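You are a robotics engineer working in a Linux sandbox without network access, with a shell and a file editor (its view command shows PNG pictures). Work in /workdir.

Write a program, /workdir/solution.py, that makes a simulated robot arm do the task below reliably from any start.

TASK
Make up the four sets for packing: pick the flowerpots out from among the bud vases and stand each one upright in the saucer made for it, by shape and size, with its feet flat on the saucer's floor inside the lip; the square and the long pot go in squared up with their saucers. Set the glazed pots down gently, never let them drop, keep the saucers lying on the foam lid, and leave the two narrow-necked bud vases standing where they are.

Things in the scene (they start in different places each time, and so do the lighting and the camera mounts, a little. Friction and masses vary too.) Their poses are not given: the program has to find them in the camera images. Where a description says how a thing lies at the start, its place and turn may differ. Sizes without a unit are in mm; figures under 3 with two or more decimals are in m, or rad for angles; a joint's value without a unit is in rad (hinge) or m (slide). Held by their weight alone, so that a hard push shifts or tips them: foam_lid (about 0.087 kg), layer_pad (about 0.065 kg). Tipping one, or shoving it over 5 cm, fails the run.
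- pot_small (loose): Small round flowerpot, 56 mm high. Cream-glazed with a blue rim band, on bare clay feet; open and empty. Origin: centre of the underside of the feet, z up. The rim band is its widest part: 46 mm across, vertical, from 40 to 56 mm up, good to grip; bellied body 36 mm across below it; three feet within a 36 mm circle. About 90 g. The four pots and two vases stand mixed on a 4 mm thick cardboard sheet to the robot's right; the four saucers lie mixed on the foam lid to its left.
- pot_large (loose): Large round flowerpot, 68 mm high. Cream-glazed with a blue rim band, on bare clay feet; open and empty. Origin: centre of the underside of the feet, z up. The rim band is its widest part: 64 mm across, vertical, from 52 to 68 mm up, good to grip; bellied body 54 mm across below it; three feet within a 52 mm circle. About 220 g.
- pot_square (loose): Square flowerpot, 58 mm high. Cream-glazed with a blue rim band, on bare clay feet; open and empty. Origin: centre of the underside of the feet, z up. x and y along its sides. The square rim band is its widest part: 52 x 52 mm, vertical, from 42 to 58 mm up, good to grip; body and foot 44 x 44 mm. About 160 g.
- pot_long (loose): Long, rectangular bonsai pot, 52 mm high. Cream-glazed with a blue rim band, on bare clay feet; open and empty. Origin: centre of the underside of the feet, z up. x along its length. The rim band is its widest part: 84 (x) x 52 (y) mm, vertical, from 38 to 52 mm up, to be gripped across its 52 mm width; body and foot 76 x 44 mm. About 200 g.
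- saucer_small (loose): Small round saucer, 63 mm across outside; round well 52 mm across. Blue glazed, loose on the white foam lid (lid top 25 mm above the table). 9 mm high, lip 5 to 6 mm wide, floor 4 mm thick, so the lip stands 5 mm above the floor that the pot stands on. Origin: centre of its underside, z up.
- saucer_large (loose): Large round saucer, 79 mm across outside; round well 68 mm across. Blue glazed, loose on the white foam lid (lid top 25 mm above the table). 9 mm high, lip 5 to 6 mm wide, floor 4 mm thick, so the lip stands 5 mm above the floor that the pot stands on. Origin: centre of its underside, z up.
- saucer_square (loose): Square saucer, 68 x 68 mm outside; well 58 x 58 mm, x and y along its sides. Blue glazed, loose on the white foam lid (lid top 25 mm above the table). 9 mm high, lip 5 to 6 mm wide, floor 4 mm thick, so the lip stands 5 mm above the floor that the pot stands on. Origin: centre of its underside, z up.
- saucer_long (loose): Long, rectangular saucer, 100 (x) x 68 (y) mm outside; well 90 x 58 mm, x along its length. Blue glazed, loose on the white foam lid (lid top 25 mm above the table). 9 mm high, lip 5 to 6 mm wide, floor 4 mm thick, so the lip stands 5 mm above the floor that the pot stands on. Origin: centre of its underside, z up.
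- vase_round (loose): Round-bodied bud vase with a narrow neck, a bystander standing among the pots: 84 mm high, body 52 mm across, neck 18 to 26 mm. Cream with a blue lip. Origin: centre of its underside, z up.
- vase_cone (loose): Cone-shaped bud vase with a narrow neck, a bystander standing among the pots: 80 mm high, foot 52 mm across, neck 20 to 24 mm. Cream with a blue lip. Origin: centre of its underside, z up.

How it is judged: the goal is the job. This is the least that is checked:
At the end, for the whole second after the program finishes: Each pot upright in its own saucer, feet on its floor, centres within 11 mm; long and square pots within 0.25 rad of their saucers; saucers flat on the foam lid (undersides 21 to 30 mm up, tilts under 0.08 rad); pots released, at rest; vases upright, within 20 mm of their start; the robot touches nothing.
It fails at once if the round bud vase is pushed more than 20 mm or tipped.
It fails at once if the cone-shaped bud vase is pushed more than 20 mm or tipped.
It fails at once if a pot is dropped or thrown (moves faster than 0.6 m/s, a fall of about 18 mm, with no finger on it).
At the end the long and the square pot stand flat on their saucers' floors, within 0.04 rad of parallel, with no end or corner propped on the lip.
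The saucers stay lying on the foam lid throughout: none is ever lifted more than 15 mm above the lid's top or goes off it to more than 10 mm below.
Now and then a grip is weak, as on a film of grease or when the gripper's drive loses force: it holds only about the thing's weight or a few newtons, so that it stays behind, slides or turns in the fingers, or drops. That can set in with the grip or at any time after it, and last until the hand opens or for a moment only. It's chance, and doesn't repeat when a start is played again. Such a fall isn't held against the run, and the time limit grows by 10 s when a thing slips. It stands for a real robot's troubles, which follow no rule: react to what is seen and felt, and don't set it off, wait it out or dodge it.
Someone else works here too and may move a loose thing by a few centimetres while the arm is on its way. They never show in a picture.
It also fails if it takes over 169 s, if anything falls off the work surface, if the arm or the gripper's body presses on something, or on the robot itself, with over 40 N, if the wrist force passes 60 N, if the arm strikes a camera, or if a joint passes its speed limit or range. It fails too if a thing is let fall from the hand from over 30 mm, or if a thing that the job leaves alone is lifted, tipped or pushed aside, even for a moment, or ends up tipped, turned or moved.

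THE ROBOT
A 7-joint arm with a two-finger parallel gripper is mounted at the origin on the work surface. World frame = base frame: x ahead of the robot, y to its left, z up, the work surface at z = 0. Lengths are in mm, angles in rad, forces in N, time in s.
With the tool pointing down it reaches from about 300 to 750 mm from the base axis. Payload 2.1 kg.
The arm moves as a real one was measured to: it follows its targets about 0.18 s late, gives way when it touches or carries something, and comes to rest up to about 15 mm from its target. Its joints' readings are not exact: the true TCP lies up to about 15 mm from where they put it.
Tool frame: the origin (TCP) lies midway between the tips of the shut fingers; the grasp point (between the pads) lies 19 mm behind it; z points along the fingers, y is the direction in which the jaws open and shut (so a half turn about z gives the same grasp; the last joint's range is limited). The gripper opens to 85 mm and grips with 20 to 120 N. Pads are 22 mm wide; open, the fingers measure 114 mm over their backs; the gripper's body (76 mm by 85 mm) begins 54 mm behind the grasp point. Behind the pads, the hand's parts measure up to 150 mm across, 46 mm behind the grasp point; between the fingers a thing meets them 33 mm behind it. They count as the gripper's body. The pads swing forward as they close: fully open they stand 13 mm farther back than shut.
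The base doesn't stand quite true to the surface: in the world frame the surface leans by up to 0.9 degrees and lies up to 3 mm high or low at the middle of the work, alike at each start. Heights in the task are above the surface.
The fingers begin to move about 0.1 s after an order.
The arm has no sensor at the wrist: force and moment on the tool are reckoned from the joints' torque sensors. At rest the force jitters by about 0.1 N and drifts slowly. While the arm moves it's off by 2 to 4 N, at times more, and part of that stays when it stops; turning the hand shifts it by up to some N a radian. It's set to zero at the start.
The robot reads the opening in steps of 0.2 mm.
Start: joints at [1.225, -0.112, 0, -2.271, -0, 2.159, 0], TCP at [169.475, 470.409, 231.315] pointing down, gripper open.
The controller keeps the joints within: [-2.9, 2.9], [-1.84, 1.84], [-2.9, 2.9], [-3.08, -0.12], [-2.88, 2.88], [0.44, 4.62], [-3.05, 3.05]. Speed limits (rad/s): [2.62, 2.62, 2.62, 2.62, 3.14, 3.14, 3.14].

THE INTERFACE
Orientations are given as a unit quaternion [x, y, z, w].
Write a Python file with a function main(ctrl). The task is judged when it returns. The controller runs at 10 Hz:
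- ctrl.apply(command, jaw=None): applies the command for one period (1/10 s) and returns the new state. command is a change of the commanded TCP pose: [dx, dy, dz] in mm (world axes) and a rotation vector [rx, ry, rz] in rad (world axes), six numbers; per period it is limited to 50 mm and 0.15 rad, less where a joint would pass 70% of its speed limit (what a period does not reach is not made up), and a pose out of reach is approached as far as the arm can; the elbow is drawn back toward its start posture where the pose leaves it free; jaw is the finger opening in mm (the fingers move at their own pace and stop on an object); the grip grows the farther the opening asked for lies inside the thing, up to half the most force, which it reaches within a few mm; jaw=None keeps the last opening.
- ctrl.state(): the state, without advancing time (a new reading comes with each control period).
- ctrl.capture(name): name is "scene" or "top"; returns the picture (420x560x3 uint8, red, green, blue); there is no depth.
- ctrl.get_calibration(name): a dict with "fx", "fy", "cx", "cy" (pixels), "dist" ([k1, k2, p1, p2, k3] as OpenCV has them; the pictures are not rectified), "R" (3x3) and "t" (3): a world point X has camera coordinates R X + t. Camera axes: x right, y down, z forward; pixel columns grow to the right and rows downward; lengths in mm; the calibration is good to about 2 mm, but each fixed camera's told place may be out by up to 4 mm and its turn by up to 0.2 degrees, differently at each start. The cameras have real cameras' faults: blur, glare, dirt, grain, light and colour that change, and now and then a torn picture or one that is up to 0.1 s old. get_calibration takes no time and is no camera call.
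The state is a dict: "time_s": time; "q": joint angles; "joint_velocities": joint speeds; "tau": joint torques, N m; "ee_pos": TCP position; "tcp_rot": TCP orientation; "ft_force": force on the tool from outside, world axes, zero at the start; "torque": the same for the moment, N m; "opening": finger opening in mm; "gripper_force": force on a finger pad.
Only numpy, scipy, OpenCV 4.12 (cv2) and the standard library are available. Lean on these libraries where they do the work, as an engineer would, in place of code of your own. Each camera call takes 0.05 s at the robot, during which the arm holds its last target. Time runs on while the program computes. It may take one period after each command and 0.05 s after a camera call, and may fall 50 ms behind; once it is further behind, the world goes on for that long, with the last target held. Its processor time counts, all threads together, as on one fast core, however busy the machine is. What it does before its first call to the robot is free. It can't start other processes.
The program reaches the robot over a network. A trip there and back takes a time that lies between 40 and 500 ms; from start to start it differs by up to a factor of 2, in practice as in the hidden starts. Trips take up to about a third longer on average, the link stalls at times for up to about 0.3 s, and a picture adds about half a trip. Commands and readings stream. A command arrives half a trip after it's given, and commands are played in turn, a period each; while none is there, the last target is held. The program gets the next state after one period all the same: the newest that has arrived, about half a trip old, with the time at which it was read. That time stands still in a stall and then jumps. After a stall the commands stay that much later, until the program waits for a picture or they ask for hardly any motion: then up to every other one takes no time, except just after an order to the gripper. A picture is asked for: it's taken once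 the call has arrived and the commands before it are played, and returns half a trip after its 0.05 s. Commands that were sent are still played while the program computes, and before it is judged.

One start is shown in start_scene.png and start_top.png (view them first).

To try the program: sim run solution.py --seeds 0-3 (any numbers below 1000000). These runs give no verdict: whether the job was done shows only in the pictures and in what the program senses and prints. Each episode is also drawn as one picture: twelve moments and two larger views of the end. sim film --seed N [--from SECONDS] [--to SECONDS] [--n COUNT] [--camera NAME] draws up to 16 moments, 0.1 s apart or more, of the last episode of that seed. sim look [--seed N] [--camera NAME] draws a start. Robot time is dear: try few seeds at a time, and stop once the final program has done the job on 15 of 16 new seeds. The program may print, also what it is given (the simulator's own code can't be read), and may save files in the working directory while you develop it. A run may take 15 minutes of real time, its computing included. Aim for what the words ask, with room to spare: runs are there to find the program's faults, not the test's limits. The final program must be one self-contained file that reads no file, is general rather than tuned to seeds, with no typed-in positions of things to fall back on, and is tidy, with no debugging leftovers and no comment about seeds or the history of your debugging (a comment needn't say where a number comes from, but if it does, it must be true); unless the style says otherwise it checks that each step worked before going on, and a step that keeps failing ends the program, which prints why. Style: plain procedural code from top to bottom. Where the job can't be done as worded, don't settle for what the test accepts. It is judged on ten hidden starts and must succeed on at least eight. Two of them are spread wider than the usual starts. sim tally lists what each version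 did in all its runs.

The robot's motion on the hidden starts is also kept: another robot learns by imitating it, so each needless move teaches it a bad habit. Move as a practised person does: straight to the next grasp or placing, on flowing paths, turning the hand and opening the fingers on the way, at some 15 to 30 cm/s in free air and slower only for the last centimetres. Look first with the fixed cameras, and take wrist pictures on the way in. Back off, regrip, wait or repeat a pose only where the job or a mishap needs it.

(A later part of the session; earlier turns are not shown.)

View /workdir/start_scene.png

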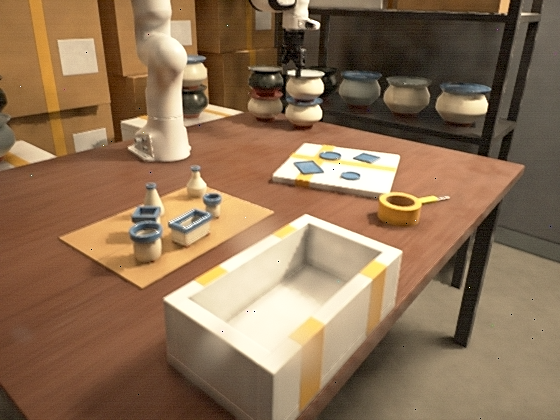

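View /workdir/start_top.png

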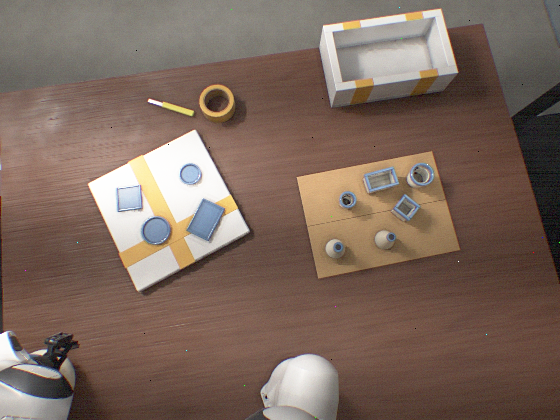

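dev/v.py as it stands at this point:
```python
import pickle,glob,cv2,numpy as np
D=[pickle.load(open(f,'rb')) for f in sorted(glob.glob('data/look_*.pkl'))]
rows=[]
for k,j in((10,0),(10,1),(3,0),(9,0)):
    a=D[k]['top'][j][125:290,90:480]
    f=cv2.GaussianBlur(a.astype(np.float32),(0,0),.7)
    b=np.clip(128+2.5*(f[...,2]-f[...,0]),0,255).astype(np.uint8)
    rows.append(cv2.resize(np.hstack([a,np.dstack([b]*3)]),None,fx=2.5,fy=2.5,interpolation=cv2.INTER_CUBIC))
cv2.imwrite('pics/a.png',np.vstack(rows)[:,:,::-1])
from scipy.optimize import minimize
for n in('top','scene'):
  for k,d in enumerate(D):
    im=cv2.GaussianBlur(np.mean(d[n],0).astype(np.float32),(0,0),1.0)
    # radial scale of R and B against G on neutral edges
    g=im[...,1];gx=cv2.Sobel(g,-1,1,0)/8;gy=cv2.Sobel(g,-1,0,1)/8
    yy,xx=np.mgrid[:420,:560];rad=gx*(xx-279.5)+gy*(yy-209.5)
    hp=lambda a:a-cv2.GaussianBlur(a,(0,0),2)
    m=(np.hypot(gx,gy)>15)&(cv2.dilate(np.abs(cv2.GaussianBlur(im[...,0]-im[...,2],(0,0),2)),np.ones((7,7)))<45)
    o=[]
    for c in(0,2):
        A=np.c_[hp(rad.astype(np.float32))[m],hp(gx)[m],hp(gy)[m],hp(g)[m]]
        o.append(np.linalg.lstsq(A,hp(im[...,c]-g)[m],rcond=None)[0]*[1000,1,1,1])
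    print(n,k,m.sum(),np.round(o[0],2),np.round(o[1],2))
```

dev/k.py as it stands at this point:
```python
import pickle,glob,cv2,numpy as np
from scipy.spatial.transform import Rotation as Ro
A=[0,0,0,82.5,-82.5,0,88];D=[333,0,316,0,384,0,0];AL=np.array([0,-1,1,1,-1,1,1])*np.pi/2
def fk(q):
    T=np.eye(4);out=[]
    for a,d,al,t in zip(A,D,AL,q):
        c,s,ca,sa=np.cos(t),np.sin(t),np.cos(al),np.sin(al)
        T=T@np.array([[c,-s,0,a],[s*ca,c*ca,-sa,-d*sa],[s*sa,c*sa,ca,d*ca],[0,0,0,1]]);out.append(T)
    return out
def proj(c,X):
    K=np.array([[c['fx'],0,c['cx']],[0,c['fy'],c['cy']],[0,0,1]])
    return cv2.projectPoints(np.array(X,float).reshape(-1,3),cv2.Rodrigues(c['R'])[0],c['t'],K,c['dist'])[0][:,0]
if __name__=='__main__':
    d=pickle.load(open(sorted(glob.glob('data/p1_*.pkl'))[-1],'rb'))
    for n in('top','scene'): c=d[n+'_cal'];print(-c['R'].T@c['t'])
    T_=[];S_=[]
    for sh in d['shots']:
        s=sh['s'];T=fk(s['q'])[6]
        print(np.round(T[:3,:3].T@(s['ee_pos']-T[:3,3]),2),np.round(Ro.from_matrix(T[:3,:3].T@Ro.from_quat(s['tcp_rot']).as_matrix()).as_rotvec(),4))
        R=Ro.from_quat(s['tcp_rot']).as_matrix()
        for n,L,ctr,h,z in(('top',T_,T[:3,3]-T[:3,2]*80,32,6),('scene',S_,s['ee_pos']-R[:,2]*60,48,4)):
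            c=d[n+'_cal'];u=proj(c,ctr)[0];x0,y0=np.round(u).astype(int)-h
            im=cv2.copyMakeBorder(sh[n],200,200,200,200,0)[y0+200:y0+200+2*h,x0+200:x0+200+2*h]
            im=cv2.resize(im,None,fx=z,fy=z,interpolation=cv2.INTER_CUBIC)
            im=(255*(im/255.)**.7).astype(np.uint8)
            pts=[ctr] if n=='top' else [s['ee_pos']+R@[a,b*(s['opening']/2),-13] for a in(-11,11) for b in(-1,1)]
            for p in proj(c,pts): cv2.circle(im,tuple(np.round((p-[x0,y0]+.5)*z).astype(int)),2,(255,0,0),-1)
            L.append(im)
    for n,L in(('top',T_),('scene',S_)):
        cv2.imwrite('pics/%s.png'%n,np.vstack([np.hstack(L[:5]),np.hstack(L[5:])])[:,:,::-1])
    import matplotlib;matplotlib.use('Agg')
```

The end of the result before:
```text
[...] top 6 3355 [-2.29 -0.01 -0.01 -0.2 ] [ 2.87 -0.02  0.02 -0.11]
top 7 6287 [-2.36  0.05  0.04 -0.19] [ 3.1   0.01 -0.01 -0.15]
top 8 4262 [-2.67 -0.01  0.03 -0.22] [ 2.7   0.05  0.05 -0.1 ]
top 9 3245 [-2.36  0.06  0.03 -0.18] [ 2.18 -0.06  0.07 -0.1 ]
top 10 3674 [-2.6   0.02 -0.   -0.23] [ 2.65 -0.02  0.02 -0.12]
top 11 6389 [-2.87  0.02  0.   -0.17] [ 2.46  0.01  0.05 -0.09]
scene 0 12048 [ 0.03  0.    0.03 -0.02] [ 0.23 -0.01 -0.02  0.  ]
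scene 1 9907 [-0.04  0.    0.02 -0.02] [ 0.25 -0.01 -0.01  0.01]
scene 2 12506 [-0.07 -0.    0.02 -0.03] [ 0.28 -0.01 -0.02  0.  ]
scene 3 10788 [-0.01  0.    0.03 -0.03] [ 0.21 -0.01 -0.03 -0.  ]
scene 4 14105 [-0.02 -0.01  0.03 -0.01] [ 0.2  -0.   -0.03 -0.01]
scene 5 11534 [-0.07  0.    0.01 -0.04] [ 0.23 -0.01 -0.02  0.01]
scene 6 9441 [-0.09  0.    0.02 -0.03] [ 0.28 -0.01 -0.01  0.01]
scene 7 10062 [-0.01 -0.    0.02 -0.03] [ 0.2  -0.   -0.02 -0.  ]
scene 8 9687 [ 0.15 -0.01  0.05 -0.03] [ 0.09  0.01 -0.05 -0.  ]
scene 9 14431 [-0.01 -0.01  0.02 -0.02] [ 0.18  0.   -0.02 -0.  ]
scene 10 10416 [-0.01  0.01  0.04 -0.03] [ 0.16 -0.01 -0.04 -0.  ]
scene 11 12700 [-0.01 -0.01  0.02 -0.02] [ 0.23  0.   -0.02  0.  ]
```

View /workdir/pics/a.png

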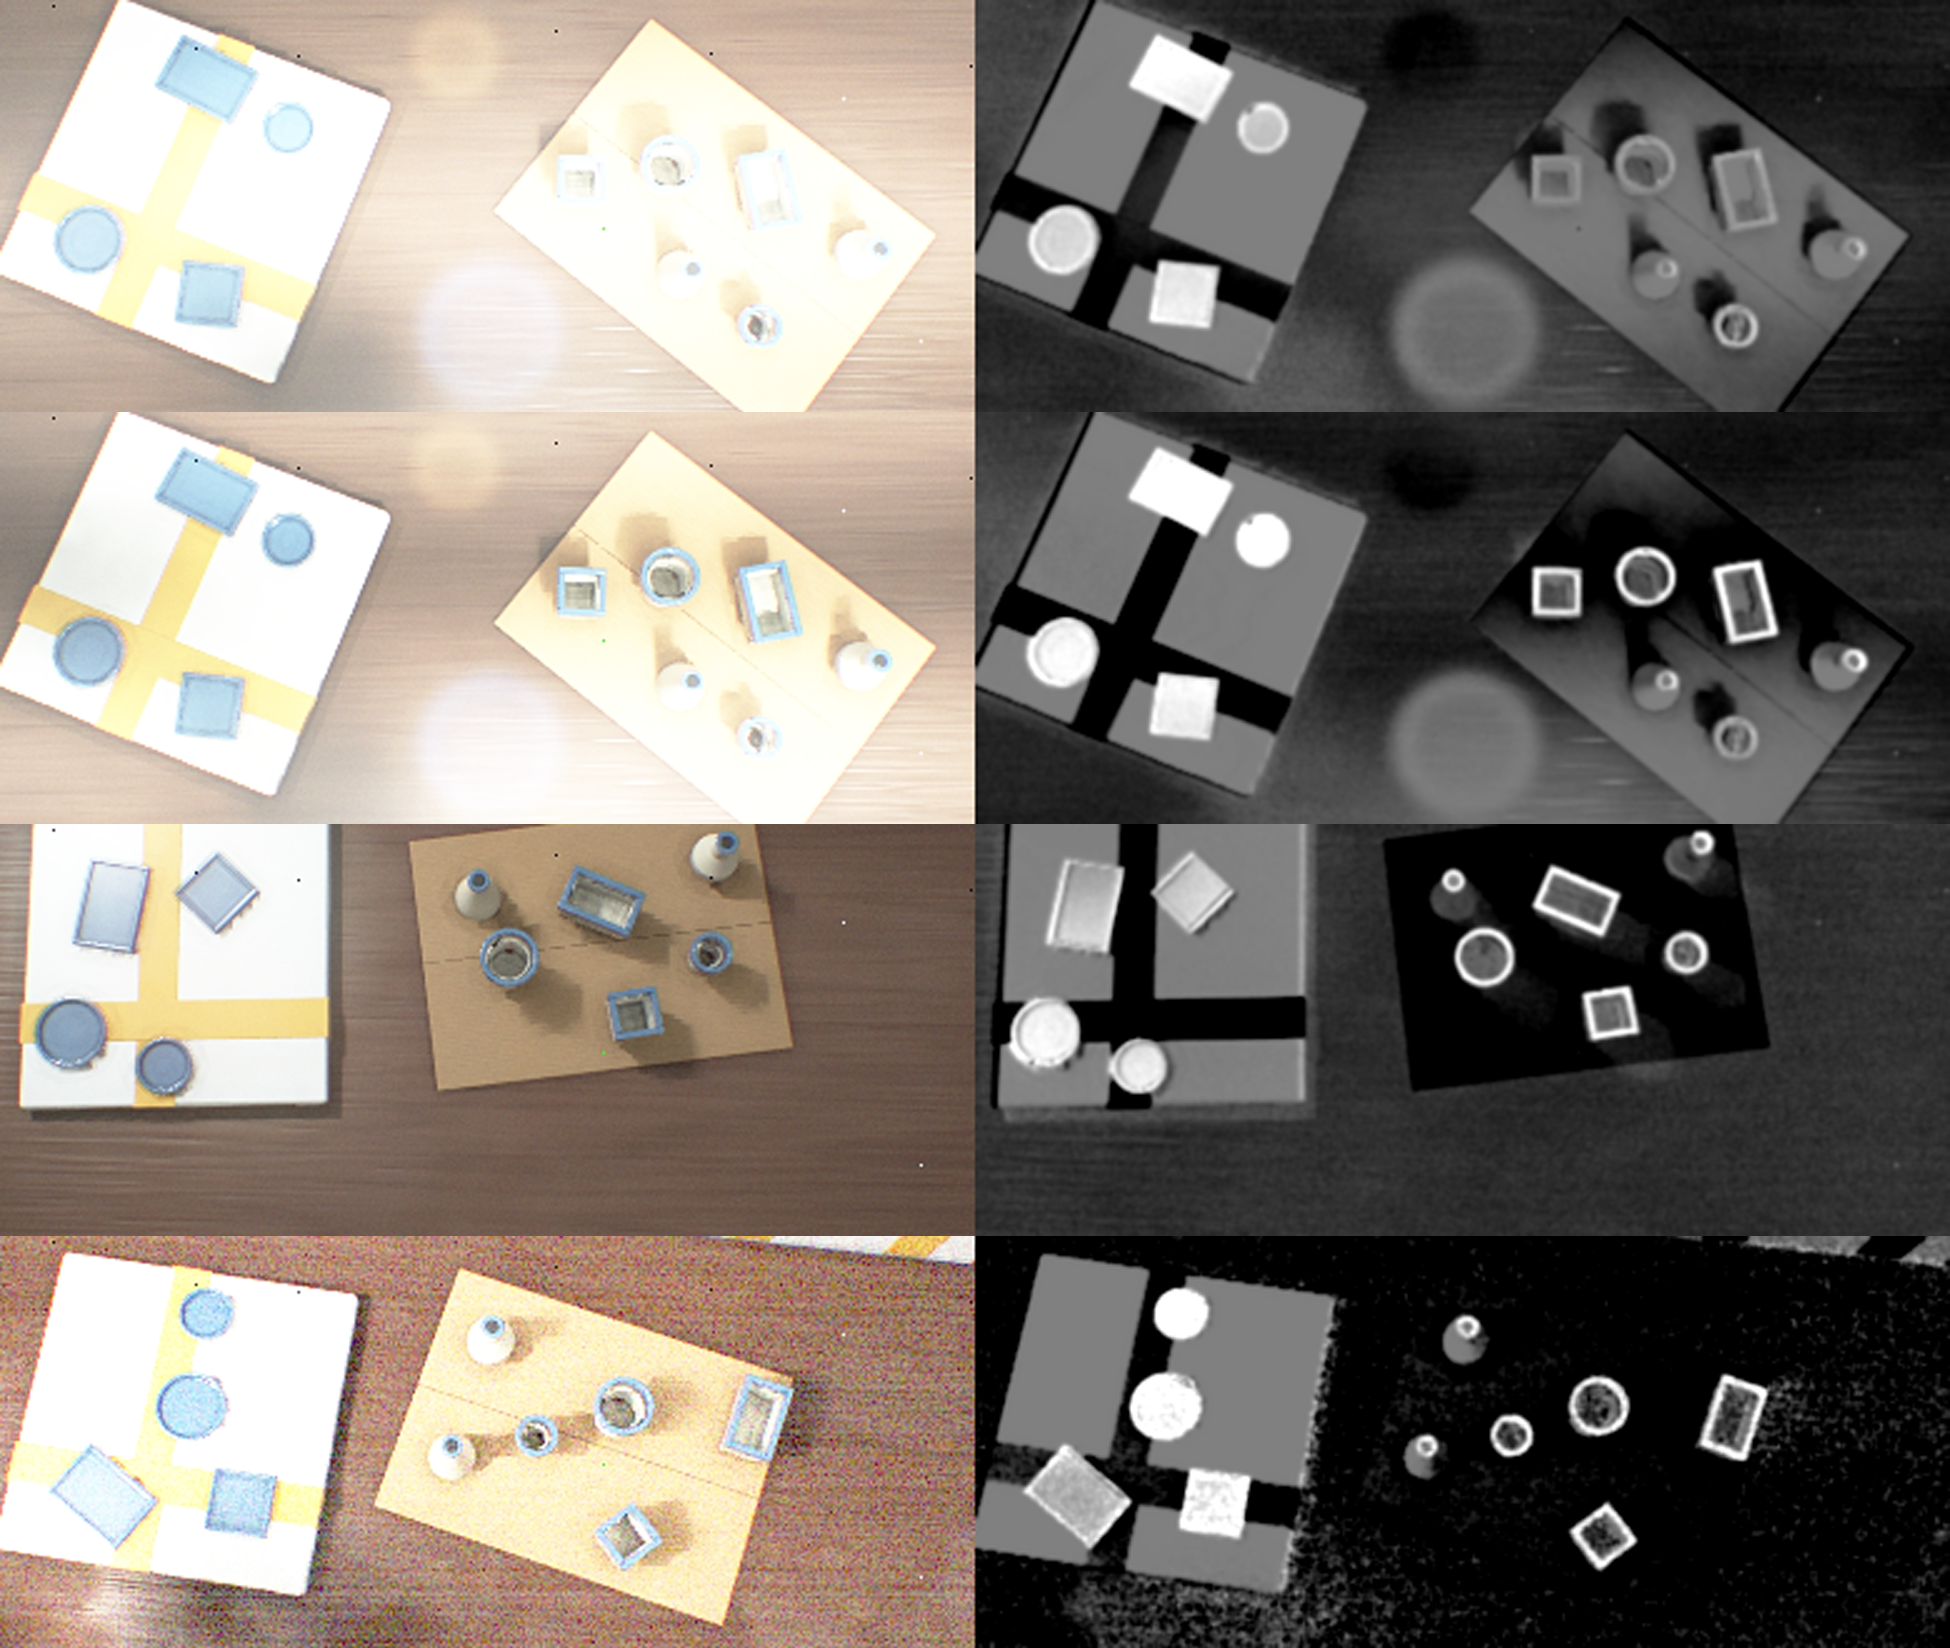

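```bash
cd /workdir; cat > dev/vis.py <<'E'
import cv2
import numpy as np
from scipy.spatial.transform import Rotation

cv2.setNumThreads(1)
# half sizes, in mm
POTS = {
    "small": dict(round=True, half=(23, 23), body=(18, 18), band=40, height=56, weight=0.9),
    "large": dict(round=True, half=(32, 32), body=(27, 27), band=52, height=68, weight=2.2),
    "square": dict(round=False, half=(26, 26), body=(22, 22), band=42, height=58, weight=1.6),
    "long": dict(round=False, half=(42, 26), body=(38, 22), band=38, height=52, weight=2.0),
}
SAUCER_HALF = {"small": (31.5, 31.5), "large": (39.5, 39.5), "square": (34, 34), "long": (50, 34)}
SHAPES = {}
for k,p in POTS.items():
    SHAPES["pot_"+k]=dict(p,base=4,wall=6)
    SHAPES["saucer_"+k]=dict(round=p['round'],half=SAUCER_HALF[k],body=SAUCER_HALF[k],band=0,height=9,base=25,wall=0)
for k in "ab":
    SHAPES["vase_"+k]=dict(round=True,half=(12.5,12.5),body=(26,26),band=76,height=82,base=4,wall=5)
DH = [(0, 333, 0), (0, 0, -1), (0, 316, 1), (82.5, 0, 1), (-82.5, 384, -1), (0, 0, 1), (88, 0, 1)]
TOOL = 280.4
FRINGE = {"top": 0.003, "scene": 0.0}

def frames(q):
    T, out = np.eye(4), []
    for (a, d, twist), angle in zip(DH, q):
        c, s, ca, sa = np.cos(angle), np.sin(angle), 1 - abs(twist), twist
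        T = T @ np.array([[c, -s, 0, a], [s * ca, c * ca, -sa, -d * sa], [s * sa, c * sa, ca, d * ca], [0, 0, 0, 1]])
        out.append(T)
    tcp = T.copy()
    tcp[:3, 3] += TOOL * T[:3, 2]
    return out + [tcp]

def pose(p, yaw):
    c, s = np.cos(yaw), np.sin(yaw)
    return np.array([[c, -s, 0, p[0]], [s, c, 0, p[1]], [0, 0, 1, p[2]], [0, 0, 0, 1]])

def moved(T, X):
    return np.asarray(X, float) @ T[:3, :3].T + T[:3, 3]

def project(cam, X):
    Y = np.asarray(X, float) @ cam["R"].T + cam["t"]
    u = Y[..., :2] / Y[..., 2:]
    r2 = (u * u).sum(-1, keepdims=True)
    k = cam["dist"]
    return u * (1 + r2 * (k[0] + r2 * (k[1] + r2 * k[4]))) * (cam["fx"], cam["fy"]) + (cam["cx"], cam["cy"])

def eye(cam):
    return -cam["R"].T @ cam["t"]

def ring(is_round, half, z):
    if is_round:
        a = np.arange(24) * np.pi / 12
        xy = np.c_[np.cos(a), np.sin(a)] * 1.005
    else:
        xy = np.array([[1, 1], [-1, 1], [-1, -1], [1, -1]])
    return np.c_[xy * half, np.full(len(xy), z)]

def prism(is_round, half, z0, z1):
    return np.r_[ring(is_round, half, z0), ring(is_round, half, z1)]

def hull(cam, X):
    return cv2.convexHull(project(cam, X).astype(np.float32))[:, 0].astype(float)

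def edges_of(poly):
    d = np.roll(poly, -1, 0) - poly
    length = np.linalg.norm(d, axis=1) + 1e-9
    return d, length, np.c_[d[:, 1], -d[:, 0]] / length[:, None]

def border(poly, step=1.0):
    d, length, normal = edges_of(poly)
    ends = np.cumsum(length)
    s = np.arange(step / 2, ends[-1], step)
    i = np.searchsorted(ends, s)
    return poly[i] + d[i] * (1 - (ends[i] - s) / length[i])[:, None], normal[i]

def outside(pts, polys, margin):
    free = np.ones(len(pts), bool)
    for poly in polys:
        normal = edges_of(poly)[2]
        free &= (pts @ normal.T - (poly * normal).sum(1)).max(1) > margin
    return free

def outline(cam, parts, covers=()):
    polys = [hull(cam, X) for X in parts]
    pts, normals = [], []
    for i, poly in enumerate(polys):
        p, n = border(poly)
        others = polys[:i] + polys[i + 1:]
        keep = outside(p + 0.3 * n, others, 0) & outside(p + 2.5 * n, others, 0) & outside(p, covers, 2)
        pts.append(p[keep]); normals.append(n[keep])
    return np.vstack(pts), np.vstack(normals)

def gradient(f, sigma=0.8):
    f = cv2.GaussianBlur(f, (0, 0), sigma)
    return np.dstack([cv2.Sobel(f, -1, 1, 0), cv2.Sobel(f, -1, 0, 1)]) / 8

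def unit_field(g, soft):
    return g / np.sqrt(g[..., 0] ** 2 + g[..., 1] ** 2 + soft ** 2)[..., None]

def prepare(name, image):
    img = image.astype(np.float32)
    med = cv2.medianBlur(image, 3).astype(np.float32)
    img = np.where(np.abs(img - med) > 90, med, img)
    h, w = img.shape[:2]
    ch = [img[..., 0], img[..., 1], img[..., 2]]
    for c, k in ((0, FRINGE[name]), (2, -FRINGE[name])):
        M = cv2.getRotationMatrix2D(((w - 1) / 2, (h - 1) / 2), 0, 1 / (1 + k))
        ch[c] = cv2.warpAffine(ch[c], M, (w, h), borderMode=cv2.BORDER_REPLICATE)
    grey = (ch[0] + ch[1] + ch[2]) / 3
    return dict(warm=ch[0] - ch[2], grey=grey, red=ch[0])

def sample(field, pts):
    return cv2.remap(field, pts.astype(np.float32), None, cv2.INTER_LINEAR)

def best_shift(unit, pts, normals, reach):
    """Whole-pixel shift that lays an outline best on the edges, and the mean agreement there."""
    rx, ry = reach
    shifts = np.stack(np.meshgrid(np.arange(-rx, rx + 1), np.arange(-ry, ry + 1)), -1).reshape(-1, 2)
    score = np.einsum("spk,pk->s", sample(unit, shifts[:, None] + pts), normals) / len(pts)
    return shifts[score.argmax()].astype(float), score.max()

def snap(grad, pts, normals, shift, extra=None):
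    """Sub-pixel fit of an outline to the nearest edges."""
    A = np.c_[normals, np.ones(len(pts))]
    if extra is not None: A = np.c_[A, extra]
    prior = np.diag([1e-3, 1e-3, 1.0] + [1e-3] * (A.shape[1] - 3))
    x = np.r_[shift, np.zeros(A.shape[1] - 2)]
    t = np.linspace(-2, 2, 17)
    for it in range(5):
        at = pts + x[:2] + (A[:, 2:] @ x[2:])[:, None] * normals
        g = np.einsum("ptk,pk->pt", sample(grad, at[:, None] + t[:, None] * normals[:, None]), normals)
        peak = g.max(1)
        bump = np.maximum(g - 0.6 * np.maximum(peak, 1e-3)[:, None], 0)
        r = bump @ t / (bump.sum(1) + 1e-9)
        w = np.clip(peak / (np.percentile(peak, 60) + 1e-6), 0, 1) ** 2 * (np.abs(t[g.argmax(1)]) < 2) * (peak > 0)
        w = w / (1 + (r / (1.0 if it < 2 else 0.5)) ** 2)
        H = A.T @ (A * w[:, None]) + prior
        x += np.linalg.solve(H, A.T @ (w * r) - prior[2] * x)
    return x, np.linalg.inv(H), w.mean()

# ---- search of the top picture
CELL = 2.0
def plan_view(cam, warm, z, lo, hi):
    xs, ys = np.arange(lo[0], hi[0], CELL), np.arange(lo[1], hi[1], CELL)
    X, Y = np.meshgrid(xs, ys)
    px = project(cam, np.dstack([X, Y, np.full_like(X, z)]))
    return unit_field(gradient(sample(warm, px), 1.0), 3.0).astype(np.float32)

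def stencil(shape, yaw):
    n = int(np.hypot(*shape["half"]) / CELL) + 3
    out = np.zeros((2 * n + 1, 2 * n + 1, 2), np.float32)
    rims = [(np.array(shape["half"]) + 1, 1)]
    if shape["wall"]: rims.append((np.array(shape["half"]) - shape["wall"] - 0.5, -1))
    count = 0
    for half, sign in rims:
        p, normal = border(moved(pose((0, 0, 0), yaw), ring(shape["round"], half, 0))[:, :2] / CELL + n, 0.5)
        i = np.round(p).astype(int)
        np.add.at(out, (i[:, 1], i[:, 0]), sign * normal)
        count += len(p)
    return out / count

def yaw_period(shape):
    return np.pi / 2 if shape["half"][0] == shape["half"][1] else np.pi

def search(cam, warm, shape, z, lo, hi, taken=()):
    view = plan_view(cam, warm, z, lo, hi)
    best = (-1, None, 0)
    for yaw in [0] if shape["round"] else np.arange(0, yaw_period(shape) - 0.01, np.pi / 20):
        st = stencil(shape, yaw); n = len(st) // 2
        score = cv2.matchTemplate(view, st, cv2.TM_CCORR)
        for p, r in taken:
            c = (np.array(p[:2]) - lo) / CELL - n
            cv2.circle(score, (int(c[0]), int(c[1])), int(r / CELL), 0, -1)
        _, top, _, at = cv2.minMaxLoc(score)
        if top > best[0]: best = (top, np.array(lo) + (np.array(at) + n) * CELL, yaw)
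    return best

def bar(a, b, thick, width):
    a, b = np.array(a), np.array(b)
    t = np.arange(8) * np.pi / 4
    disc = np.c_[np.cos(t), np.sin(t)] * thick
    yz = np.r_[a + disc, b + disc]
    return np.vstack([np.c_[np.full(16, x), yz] for x in (-width, width)])

GP=dict(r=37.5,z1=-118,bx=30,by=38,z2=-100,px=18,py=22,z3=-92,padt=7.5,ct=5,cw=16,st=5,sw=18,dt=6,dw=10,ft=6,fw=12,tip=44.5)
def gripper_parts(opening, G=GP):
    y = opening / 2
    knuckle = np.array([13.2, -101.7]); drive = np.array([30.6, -107.7])
    pivot = np.array([y + 7.5, knuckle[1] + np.sqrt(57.5 ** 2 - (y - 5.7) ** 2)])
    heel = pivot + (18, -6.5)
    d = heel - drive; L = np.linalg.norm(d); d /= L
    along = (31.8 ** 2 - 48 ** 2 + L * L) / (2 * L)
    elbow = drive + along * d + np.sqrt(max(31.8 ** 2 - along ** 2, 0)) * np.array([d[1], -d[0]])
    pad = prism(False, (11, G['padt']/2), pivot[1] + 5, pivot[1] + G['tip']) + (0, y + G['padt']/2, 0)
    finger = [pad, bar(knuckle, pivot, G['st'], G['sw']), bar(drive, elbow, G['dt'], G['dw']), bar(elbow, heel, G['ct'], G['cw']),
              np.r_[bar(heel, pivot, G['ft'], G['fw']), bar(pivot,pivot+(-2,10),4,11)]]
    body = [prism(True, (G['r'], G['r']), -173.4, G['z1']), np.r_[ring(False,(G['bx']*.6,G['by']),G['z1']),ring(False,(G['px'],G['by']),G['z2']),ring(False,(G['px'],G['py']),G['z3'])]]
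    return finger + [X * (1, -1, 1) for X in finger] + body
E
cat > dev/t1.py <<'E'
import pickle,glob,sys,time
sys.path.insert(0,'dev')
from vis import *
D=[pickle.load(open(f,'rb')) for f in sorted(glob.glob('data/look_*.pkl'))]
ims=[];RES=[]
for k,d in enumerate(D):
    t0=time.process_time()
    cam=d['top_cal'];P=prepare('top',d['top'][0]);taken=[];res={}
    order=['pot_long','pot_large','pot_square','pot_small','saucer_long','saucer_large','saucer_square','saucer_small','vase_a','vase_b']
    txt=''
    for n in order:
        s=SHAPES[n];z=s['base']+s['height']-3
        lo,hi=((220,-130),(800,600)) if n[0]=='s' else ((220,-600),(800,150))
        sc,p,yaw=search(cam,P['warm'],s,z,lo,hi,taken)
        taken.append((p,min(s['body'])+22));res[n]=(p,yaw)
        s2=search(cam,P['warm'],s,z,lo,hi,taken)[0]
        txt+=' %.2f/%.2f'%(sc,s2)
    print(k,txt,'%.2f'%(time.process_time()-t0));RES.append(res)
    im=cv2.resize(d['top'][0],None,fx=1.5,fy=1.5)
    for n,(p,yaw) in res.items():
        s=SHAPES[n];h=hull(cam,moved(pose((*p,s['base']),yaw),prism(s['round'],s['half'],s['band'],s['height'])))
        cv2.polylines(im,[np.round(((h+.5)*1.5-.5)*16).astype(np.int32)],True,(255,0,0),1,cv2.LINE_AA,4)
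    ims.append(im[130:480,80:730])
pickle.dump(RES,open('data/res.pk','wb'))
cv2.imwrite('pics/a.png',np.vstack([np.hstack(ims[i*3:i*3+3]) for i in range(4)])[:,:,::-1])
d=pickle.load(open(sorted(glob.glob('data/p1_*.pkl'))[-1],'rb'))
cam=d['scene_cal'];L=[]
for sh in d['shots']:
    s=sh['s'];T=frames(s['q'])[-1]
    pts,nr=outline(cam,[moved(T,X) for X in gripper_parts(s['opening'])],[hull(cam,moved(T,prism(True,(45,45),-230,-174)))])
    g=gradient(prepare('scene',sh['scene'])['grey'])
    sft,sc=best_shift(unit_field(g,5),pts,nr,(9,9))
    x,C,q=snap(g,pts,nr,sft);print(sh['tag'],sft,round(sc,2),np.round(x,2),round(q,2))
    u=project(cam,moved(T,[0,0,-85]));h=48;z=4 ;x0,y0=np.round(u).astype(int)-h
    im=cv2.copyMakeBorder(sh['scene'],200,200,200,200,0)[y0+200:y0+200+2*h,x0+200:x0+200+2*h]
    im=cv2.resize(im,None,fx=z,fy=z,interpolation=cv2.INTER_CUBIC)
    for p in pts+x[:2]: cv2.circle(im,tuple(np.round((p-[x0,y0]+.5)*z-.5).astype(int)),1,(255,0,0),-1)
    L.append(im)
cv2.imwrite('pics/b.png',np.vstack([np.hstack(L[:5]),np.hstack(L[5:])])[:,:,::-1])
E
python3 dev/t1.py
```

View /workdir/pics/a.png

View /workdir/pics/b.png

```text
0  0.97/0.53 0.96/0.42 0.92/0.34 0.97/0.48 0.93/0.75 0.96/0.74 0.89/0.74 0.95/0.46 0.93/0.91 0.91/0.34 1.68
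1  0.87/0.54 0.98/0.30 0.92/0.30 0.97/0.48 0.95/0.69 0.96/0.81 0.96/0.49 0.97/0.44 0.97/0.87 0.87/0.37 1.55
2  0.92/0.62 0.97/0.40 0.93/0.42 0.97/0.45 0.95/0.69 0.95/0.76 0.92/0.55 0.96/0.43 0.96/0.84 0.84/0.55 2.17
3  0.92/0.56 0.98/0.35 0.95/0.31 0.97/0.37 0.86/0.68 0.91/0.67 0.85/0.65 0.93/0.65 0.95/0.91 0.91/0.36 1.41
4  0.91/0.56 0.98/0.31 0.92/0.32 0.98/0.43 0.93/0.64 0.94/0.71 0.91/0.52 0.95/0.38 0.89/0.89 0.89/0.38 1.57
5  0.96/0.57 0.98/0.38 0.94/0.32 0.98/0.51 0.93/0.73 0.96/0.78 0.93/0.70 0.94/0.47 0.96/0.86 0.86/0.32 1.45
6  0.85/0.57 0.89/0.37 0.95/0.41 0.96/0.53 0.93/0.73 0.94/0.72 0.95/0.66 0.96/0.46 0.93/0.77 0.77/0.76 1.60
7  0.95/0.55 0.98/0.41 0.95/0.34 0.98/0.52 0.94/0.70 0.96/0.76 0.93/0.67 0.97/0.64 0.98/0.93 0.93/0.38 1.74
8  0.94/0.63 0.98/0.46 0.91/0.36 0.98/0.51 0.96/0.72 0.97/0.72 0.93/0.70 0.97/0.47 0.92/0.81 0.81/0.38 1.54
9  0.90/0.58 0.97/0.43 0.93/0.54 0.97/0.56 0.86/0.59 0.94/0.61 0.94/0.59 0.95/0.64 0.93/0.86 0.86/0.62 1.34
10  0.72/0.37 0.73/0.29 0.63/0.34 0.92/0.43 0.94/0.70 0.96/0.68 0.94/0.59 0.83/0.42 0.56/0.43 0.43/0.33 1.35
11  0.96/0.59 0.98/0.38 0.93/0.32 0.96/0.43 0.95/0.73 0.97/0.69 0.93/0.69 0.96/0.47 0.95/0.89 0.89/0.37 1.27
start [-2.  3.] 0.64 [-1.92  3.1  -0.56] 0.39
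L0 [-3.  3.] 0.7 [-2.59  3.04 -0.65] 0.32
L90 [-2.  4.] 0.62 [-2.08  2.83 -0.54] 0.35
L90 tilt [-2.  3.] 0.62 [-2.14  2.81 -0.55] 0.33
Lin tilt [-2.  3.] 0.76 [-2.16  2.58 -0.72] 0.34
Lin [-2.  0.] 0.72 [-2.5   2.02 -1.  ] 0.34
R0 [1. 3.] 0.8 [ 0.5   2.61 -0.74] 0.3
R-90 [1. 3.] 0.72 [ 0.88  2.72 -0.71] 0.27
R-90 tilt [2. 2.] 0.75 [ 2.23  2.56 -1.06] 0.29
Rin [-1.  6.] 0.66 [-0.83  5.11 -0.5 ] 0.26
```

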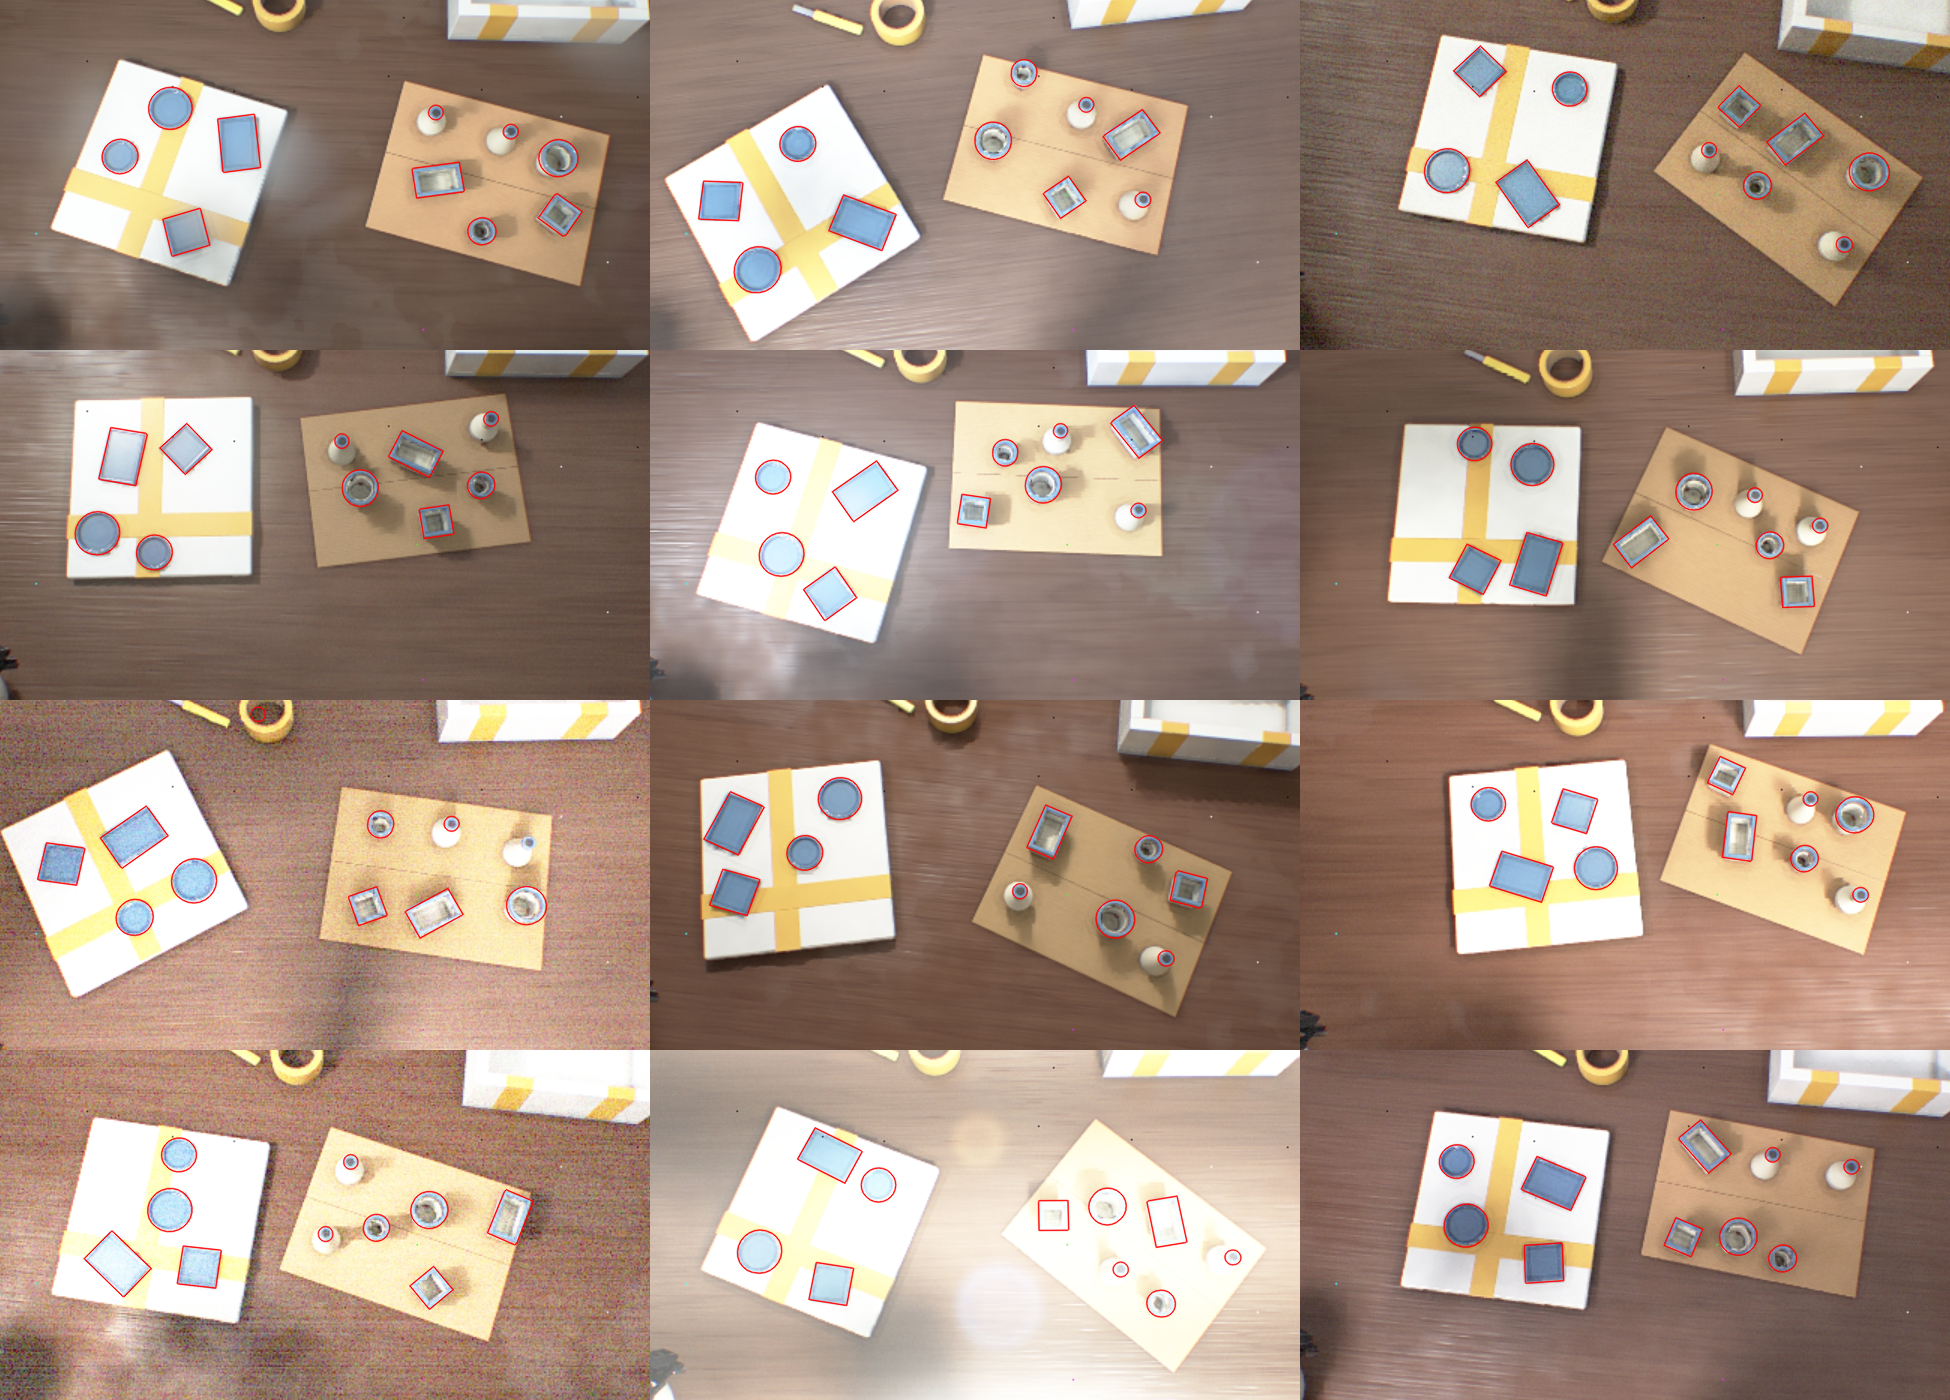

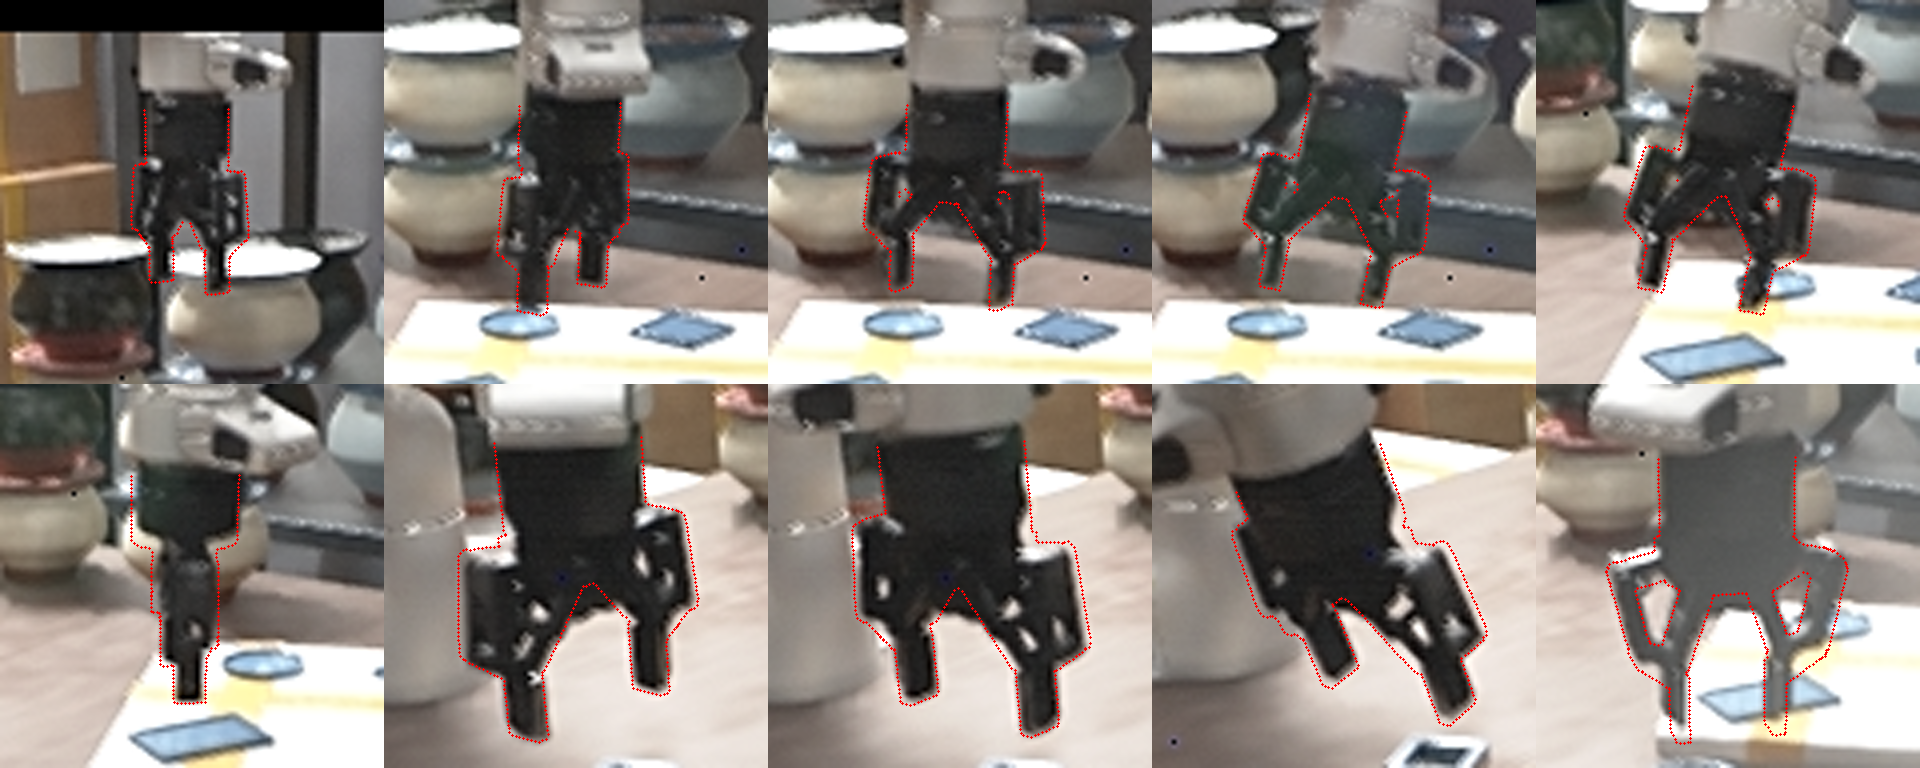

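```bash
cd /workdir; cat > dev/t2.py <<'E'
import pickle,glob,sys,time
sys.path.insert(0,'dev')
from vis import *
from scipy.optimize import least_squares
np.set_printoptions(linewidth=200,suppress=True,precision=3)
d=pickle.load(open(sorted(glob.glob('data/p1_*.pkl'))[-1],'rb'))
def jac(q):
    F=frames(q);p=F[-1][:3,3]
    return np.array([np.r_[np.cross(T[:3,2],p-T[:3,3])/1000,T[:3,2]] for T in F[:7]]).T
L=d['log']
for i in range(22,len(L),2):
    p,qt,j,s=L[i]
    J=jac(s['q']);e=np.r_[(p-s['ee_pos'])/1000,(Rotation.from_quat(qt)*Rotation.from_quat(s['tcp_rot']).inv()).as_rotvec()]
    if np.allclose(L[i-3][0],p) and np.allclose(L[i-3][1],qt):
        print(i,'dq',np.round(np.linalg.pinv(J)@e*1000).astype(int),'v',np.round(s['joint_velocities']*1000).astype(int),'tau',np.round(J.T@np.r_[s['ft_force'],s['torque']],1))
cam=d['top_cal']
def cap(q,c):
    T=frames(q)[5];a=np.arange(24)*np.pi/12
    return moved(T,np.c_[c[0]+c[3]*np.cos(a)*np.cos(c[4]),c[1]-c[3]*np.cos(a)*np.sin(c[4]),c[2]+c[5]*np.sin(a)])
G=[gradient(prepare('top',sh['top'])['grey']) for sh in d['shots'][1:]]
for tilt in(0,.1,.2,.3,.4):
  for r,r2 in((30,30),(32,30),(32,32),(34,32),(34,34)):
    o=[]
    for sh,g in zip(d['shots'][1:],G):
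        pts,nr=outline(cam,[cap(sh['s']['q'],[88,76,0,r,tilt,r2])])
        sft,sc=best_shift(unit_field(g,5),pts,nr,(9,9));x,C,q=snap(g,pts,nr,sft);o.append(np.r_[sc,q,x])
    print(tilt,r,r2,np.mean(o,0))
E
python3 dev/t2.py
```

```text
26 dq [-2 22  6 26 27 -1 11] v [-67  44  47  45  -1   0  48] tau [ 1.6  0.3  1.7 -1.2  0.3 -0.8 -0. ]
28 dq [-2 18  5 21 21  0  7] v [-63   1  79   8  -1   1  29] tau [ 1.5  0.4  1.6 -1.4  0.4 -0.9  0. ]
30 dq [-2 18  3 20 16  0  7] v [-71   1  73   3   1   0  10] tau [ 1.3  0.4  1.4 -1.5  0.3 -0.9  0. ]
32 dq [ 1 16  1 19  6  0 11] v [-7 -1  7  1  0  0  1] tau [ 1.4  0.6  1.5 -1.4  0.3 -0.8  0. ]
58 dq [ -4  12   1  16 -10   1 -37] v [  0   0  -1   0   0   1 -81] tau [ 0.4 -0.2  0.4  0.6  0.1  0.3  0. ]
60 dq [ -4  12   0  16  -9   1 -29] v [  0   0   1  -1   0   0 -22] tau [ 0.4 -0.3  0.5  0.6  0.1  0.4  0. ]
62 dq [ -3  12   0  16  -9   1 -27] v [ 0 -1  0  0  0  0 -6] tau [ 0.4 -0.3  0.4  0.8  0.1  0.4  0. ]
64 dq [ -3  12   0  16  -9   1 -26] v [ 0  0 -1 -1  0  0  0] tau [ 0.4 -0.3  0.4  0.6  0.1  0.4  0. ]
74 dq [ 10  24 -11  36 -27 -32  24] v [ 40  73 -67  78  -9 -38  11] tau [ 1.1 -1.2  1.4  1.3  0.5  1.  -0. ]
76 dq [ 12  19  -7  30 -24 -28  22] v [ 16  -1 -41  11   1  -6   1] tau [ 1.3 -1.2  1.5  1.4  0.5  1.  -0.1]
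78 dq [ 12  19  -6  28 -22 -27  21] v [ 31   0 -26   1  -1  -1   0] tau [ 1.4 -1.   1.6  1.2  0.6  1.  -0.1]
92 dq [ -1 -27  -1 -33 -19  18 -21] v [  0 -39   6 -52  -6  26   0] tau [ 0.6 -1.2  0.7  2.   0.4  1.4  0.2]
94 dq [ -1 -26  -1 -30 -19  15 -21] v [-1  0  9 -3 -2  1  0] tau [ 0.5 -1.3  0.6  2.3  0.3  1.5  0.2]
96 dq [ -2 -26  -2 -29 -18  15 -21] v [-9  1 17  0 -2 -1  0] tau [ 0.3 -1.1  0.4  2.   0.3  1.3  0.2]
114 dq [  0 -32   1 -35  21  18  17] v [-19 -29   0 -44  31  38  70] tau [ 0.3 -0.3  0.3  0.   0.  -0.  -0.1]
116 dq [  0 -29   1 -31  19  15  10] v [-33  -5  35  -5   1   4  25] tau [ 0.5 -0.5  0.5  0.4  0.   0.2 -0.1]
118 dq [  0 -29   1 -31  19  15   7] v [-38   0  40   0   0   1   6] tau [ 0.5 -0.3  0.5  0.3  0.1  0.1 -0.1]
120 dq [  0 -29   1 -31  18  15   7] v [-3  0  2  0  0  0  0] tau [ 0.5 -0.2  0.5  0.1  0.   0.1 -0.1]
146 dq [ -8  22   4  30  33 -25 -40] v [-93  19 103  24   0 -10   0] tau [-0.5  0.7 -0.5 -1.9 -0.1 -1.1  0. ]
148 dq [ -9  20   2  28  28 -24 -37] v [-93   0 101   2   0   0   0] tau [-0.6  0.8 -0.6 -2.1 -0.1 -1.2  0. ]
150 dq [ -8  19   2  28  24 -24 -34] v [-94   0  92   3   0   0   0] tau [-0.7  0.7 -0.7 -1.9 -0.1 -1.1  0. ]
178 dq [ -1  16  -1  27   6 -22  15] v [-56  -1  55   1   0   0  40] tau [ 0.4  1.3  0.5 -2.8  0.5 -1.5  0.4]
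180 dq [ -1  16  -1  26   4 -22  12] v [-53   0  53   1   0   0   9] tau [ 0.2  1.1  0.2 -2.7  0.5 -1.5  0.4]
182 dq [ -1  16  -2  26   2 -22  12] v [-50   0  50   1   0   0   5] tau [ 0.1  1.1  0.2 -2.7  0.4 -1.5  0.4]
192 dq [-13  33  10  44  39 -36 -48] v [-118  138   84  146   63 -103  -93] tau [ 0.3  0.5  0.3 -2.2 -0.1 -1.3  0.4]
194 dq [-13  20   6  31  32 -28 -41] v [-35  12  78  21   0  -6   0] tau [ 0.3  0.3  0.3 -2.1 -0.1 -1.4  0.4]
196 dq [-15  20   4  29  29 -27 -39] v [-52   0  55   4   0   0   0] tau [ 0.4  0.4  0.3 -2.1 -0.  -1.3  0.4]
198 dq [-12  19   3  28  23 -26 -35] v [-4  0  6  0 -1  0  0] tau [ 0.4  0.4  0.3 -2.1 -0.  -1.4  0.4]
216 dq [ -3  22  -3  26 -16   1 -29] v [  2   4 -21   9  -1   1 -48] tau [ 0.6  0.7  0.6 -1.9  0.4 -1.1  0.2]
218 dq [ -1  22  -1  25 -14   1 -24] v [ 30   1 -42   3   0   1 -19] tau [ 1.2  0.8  1.3 -2.   0.5 -1.1  0.1]
220 dq [ -2  21   0  25 -11   1 -24] v [ 44   0 -41   0   0   0  -5] tau [ 1.2  0.8  1.3 -1.9  0.5 -1.2  0.1]
0 30 30 [ 0.728  0.299 -0.625  2.387  0.998]
0 32 30 [ 0.651  0.223 -0.582  2.32   0.839]
0 32 32 [ 0.711  0.304 -0.668  2.384  0.333]
0 34 32 [ 0.558  0.237 -0.592  3.272  0.186]
0 34 34 [ 0.486  0.294 -0.705  2.739 -0.512]
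0.1 30 30 [ 0.757  0.379 -0.547  2.678  1.206]
0.1 32 30 [ 0.757  0.298 -0.544  2.108  0.954]
0.1 32 32 [ 0.821  0.404 -0.597  2.641  0.371]
0.1 34 32 [ 0.705  0.305 -0.684  2.344  0.248]
0.1 34 34 [ 0.609  0.423 -0.609  2.656 -0.585]
0.2 30 30 [ 0.682  0.509 -0.554  3.176  1.479]
0.2 32 30 [ 0.771  0.401 -0.533  2.768  1.175]
0.2 32 32 [ 0.88   0.546 -0.559  3.194  0.499]
0.2 34 32 [ 0.868  0.436 -0.594  2.738  0.295]
0.2 34 34 [ 0.811  0.571 -0.552  3.217 -0.541]
0.3 30 30 [ 0.523  0.558 -0.568  3.696  1.768]
0.3 32 30 [ 0.643  0.562 -0.575  3.316  1.544]
0.3 32 32 [ 0.801  0.538 -0.511  3.681  0.817]
0.3 34 32 [ 0.875  0.58  -0.56   3.328  0.567]
0.3 34 34 [ 0.866  0.5   -0.446  3.703 -0.154]
0.4 30 30 [ 0.574  0.394 -1.299  2.213  0.289]
0.4 32 30 [ 0.537  0.363 -1.104  3.267  1.15 ]
0.4 32 32 [ 0.586  0.293 -0.855  3.496  0.517]
0.4 34 32 [ 0.667  0.446 -0.603  3.901  0.675]
0.4 34 34 [ 0.697  0.332 -0.535  4.291 -0.141]
```

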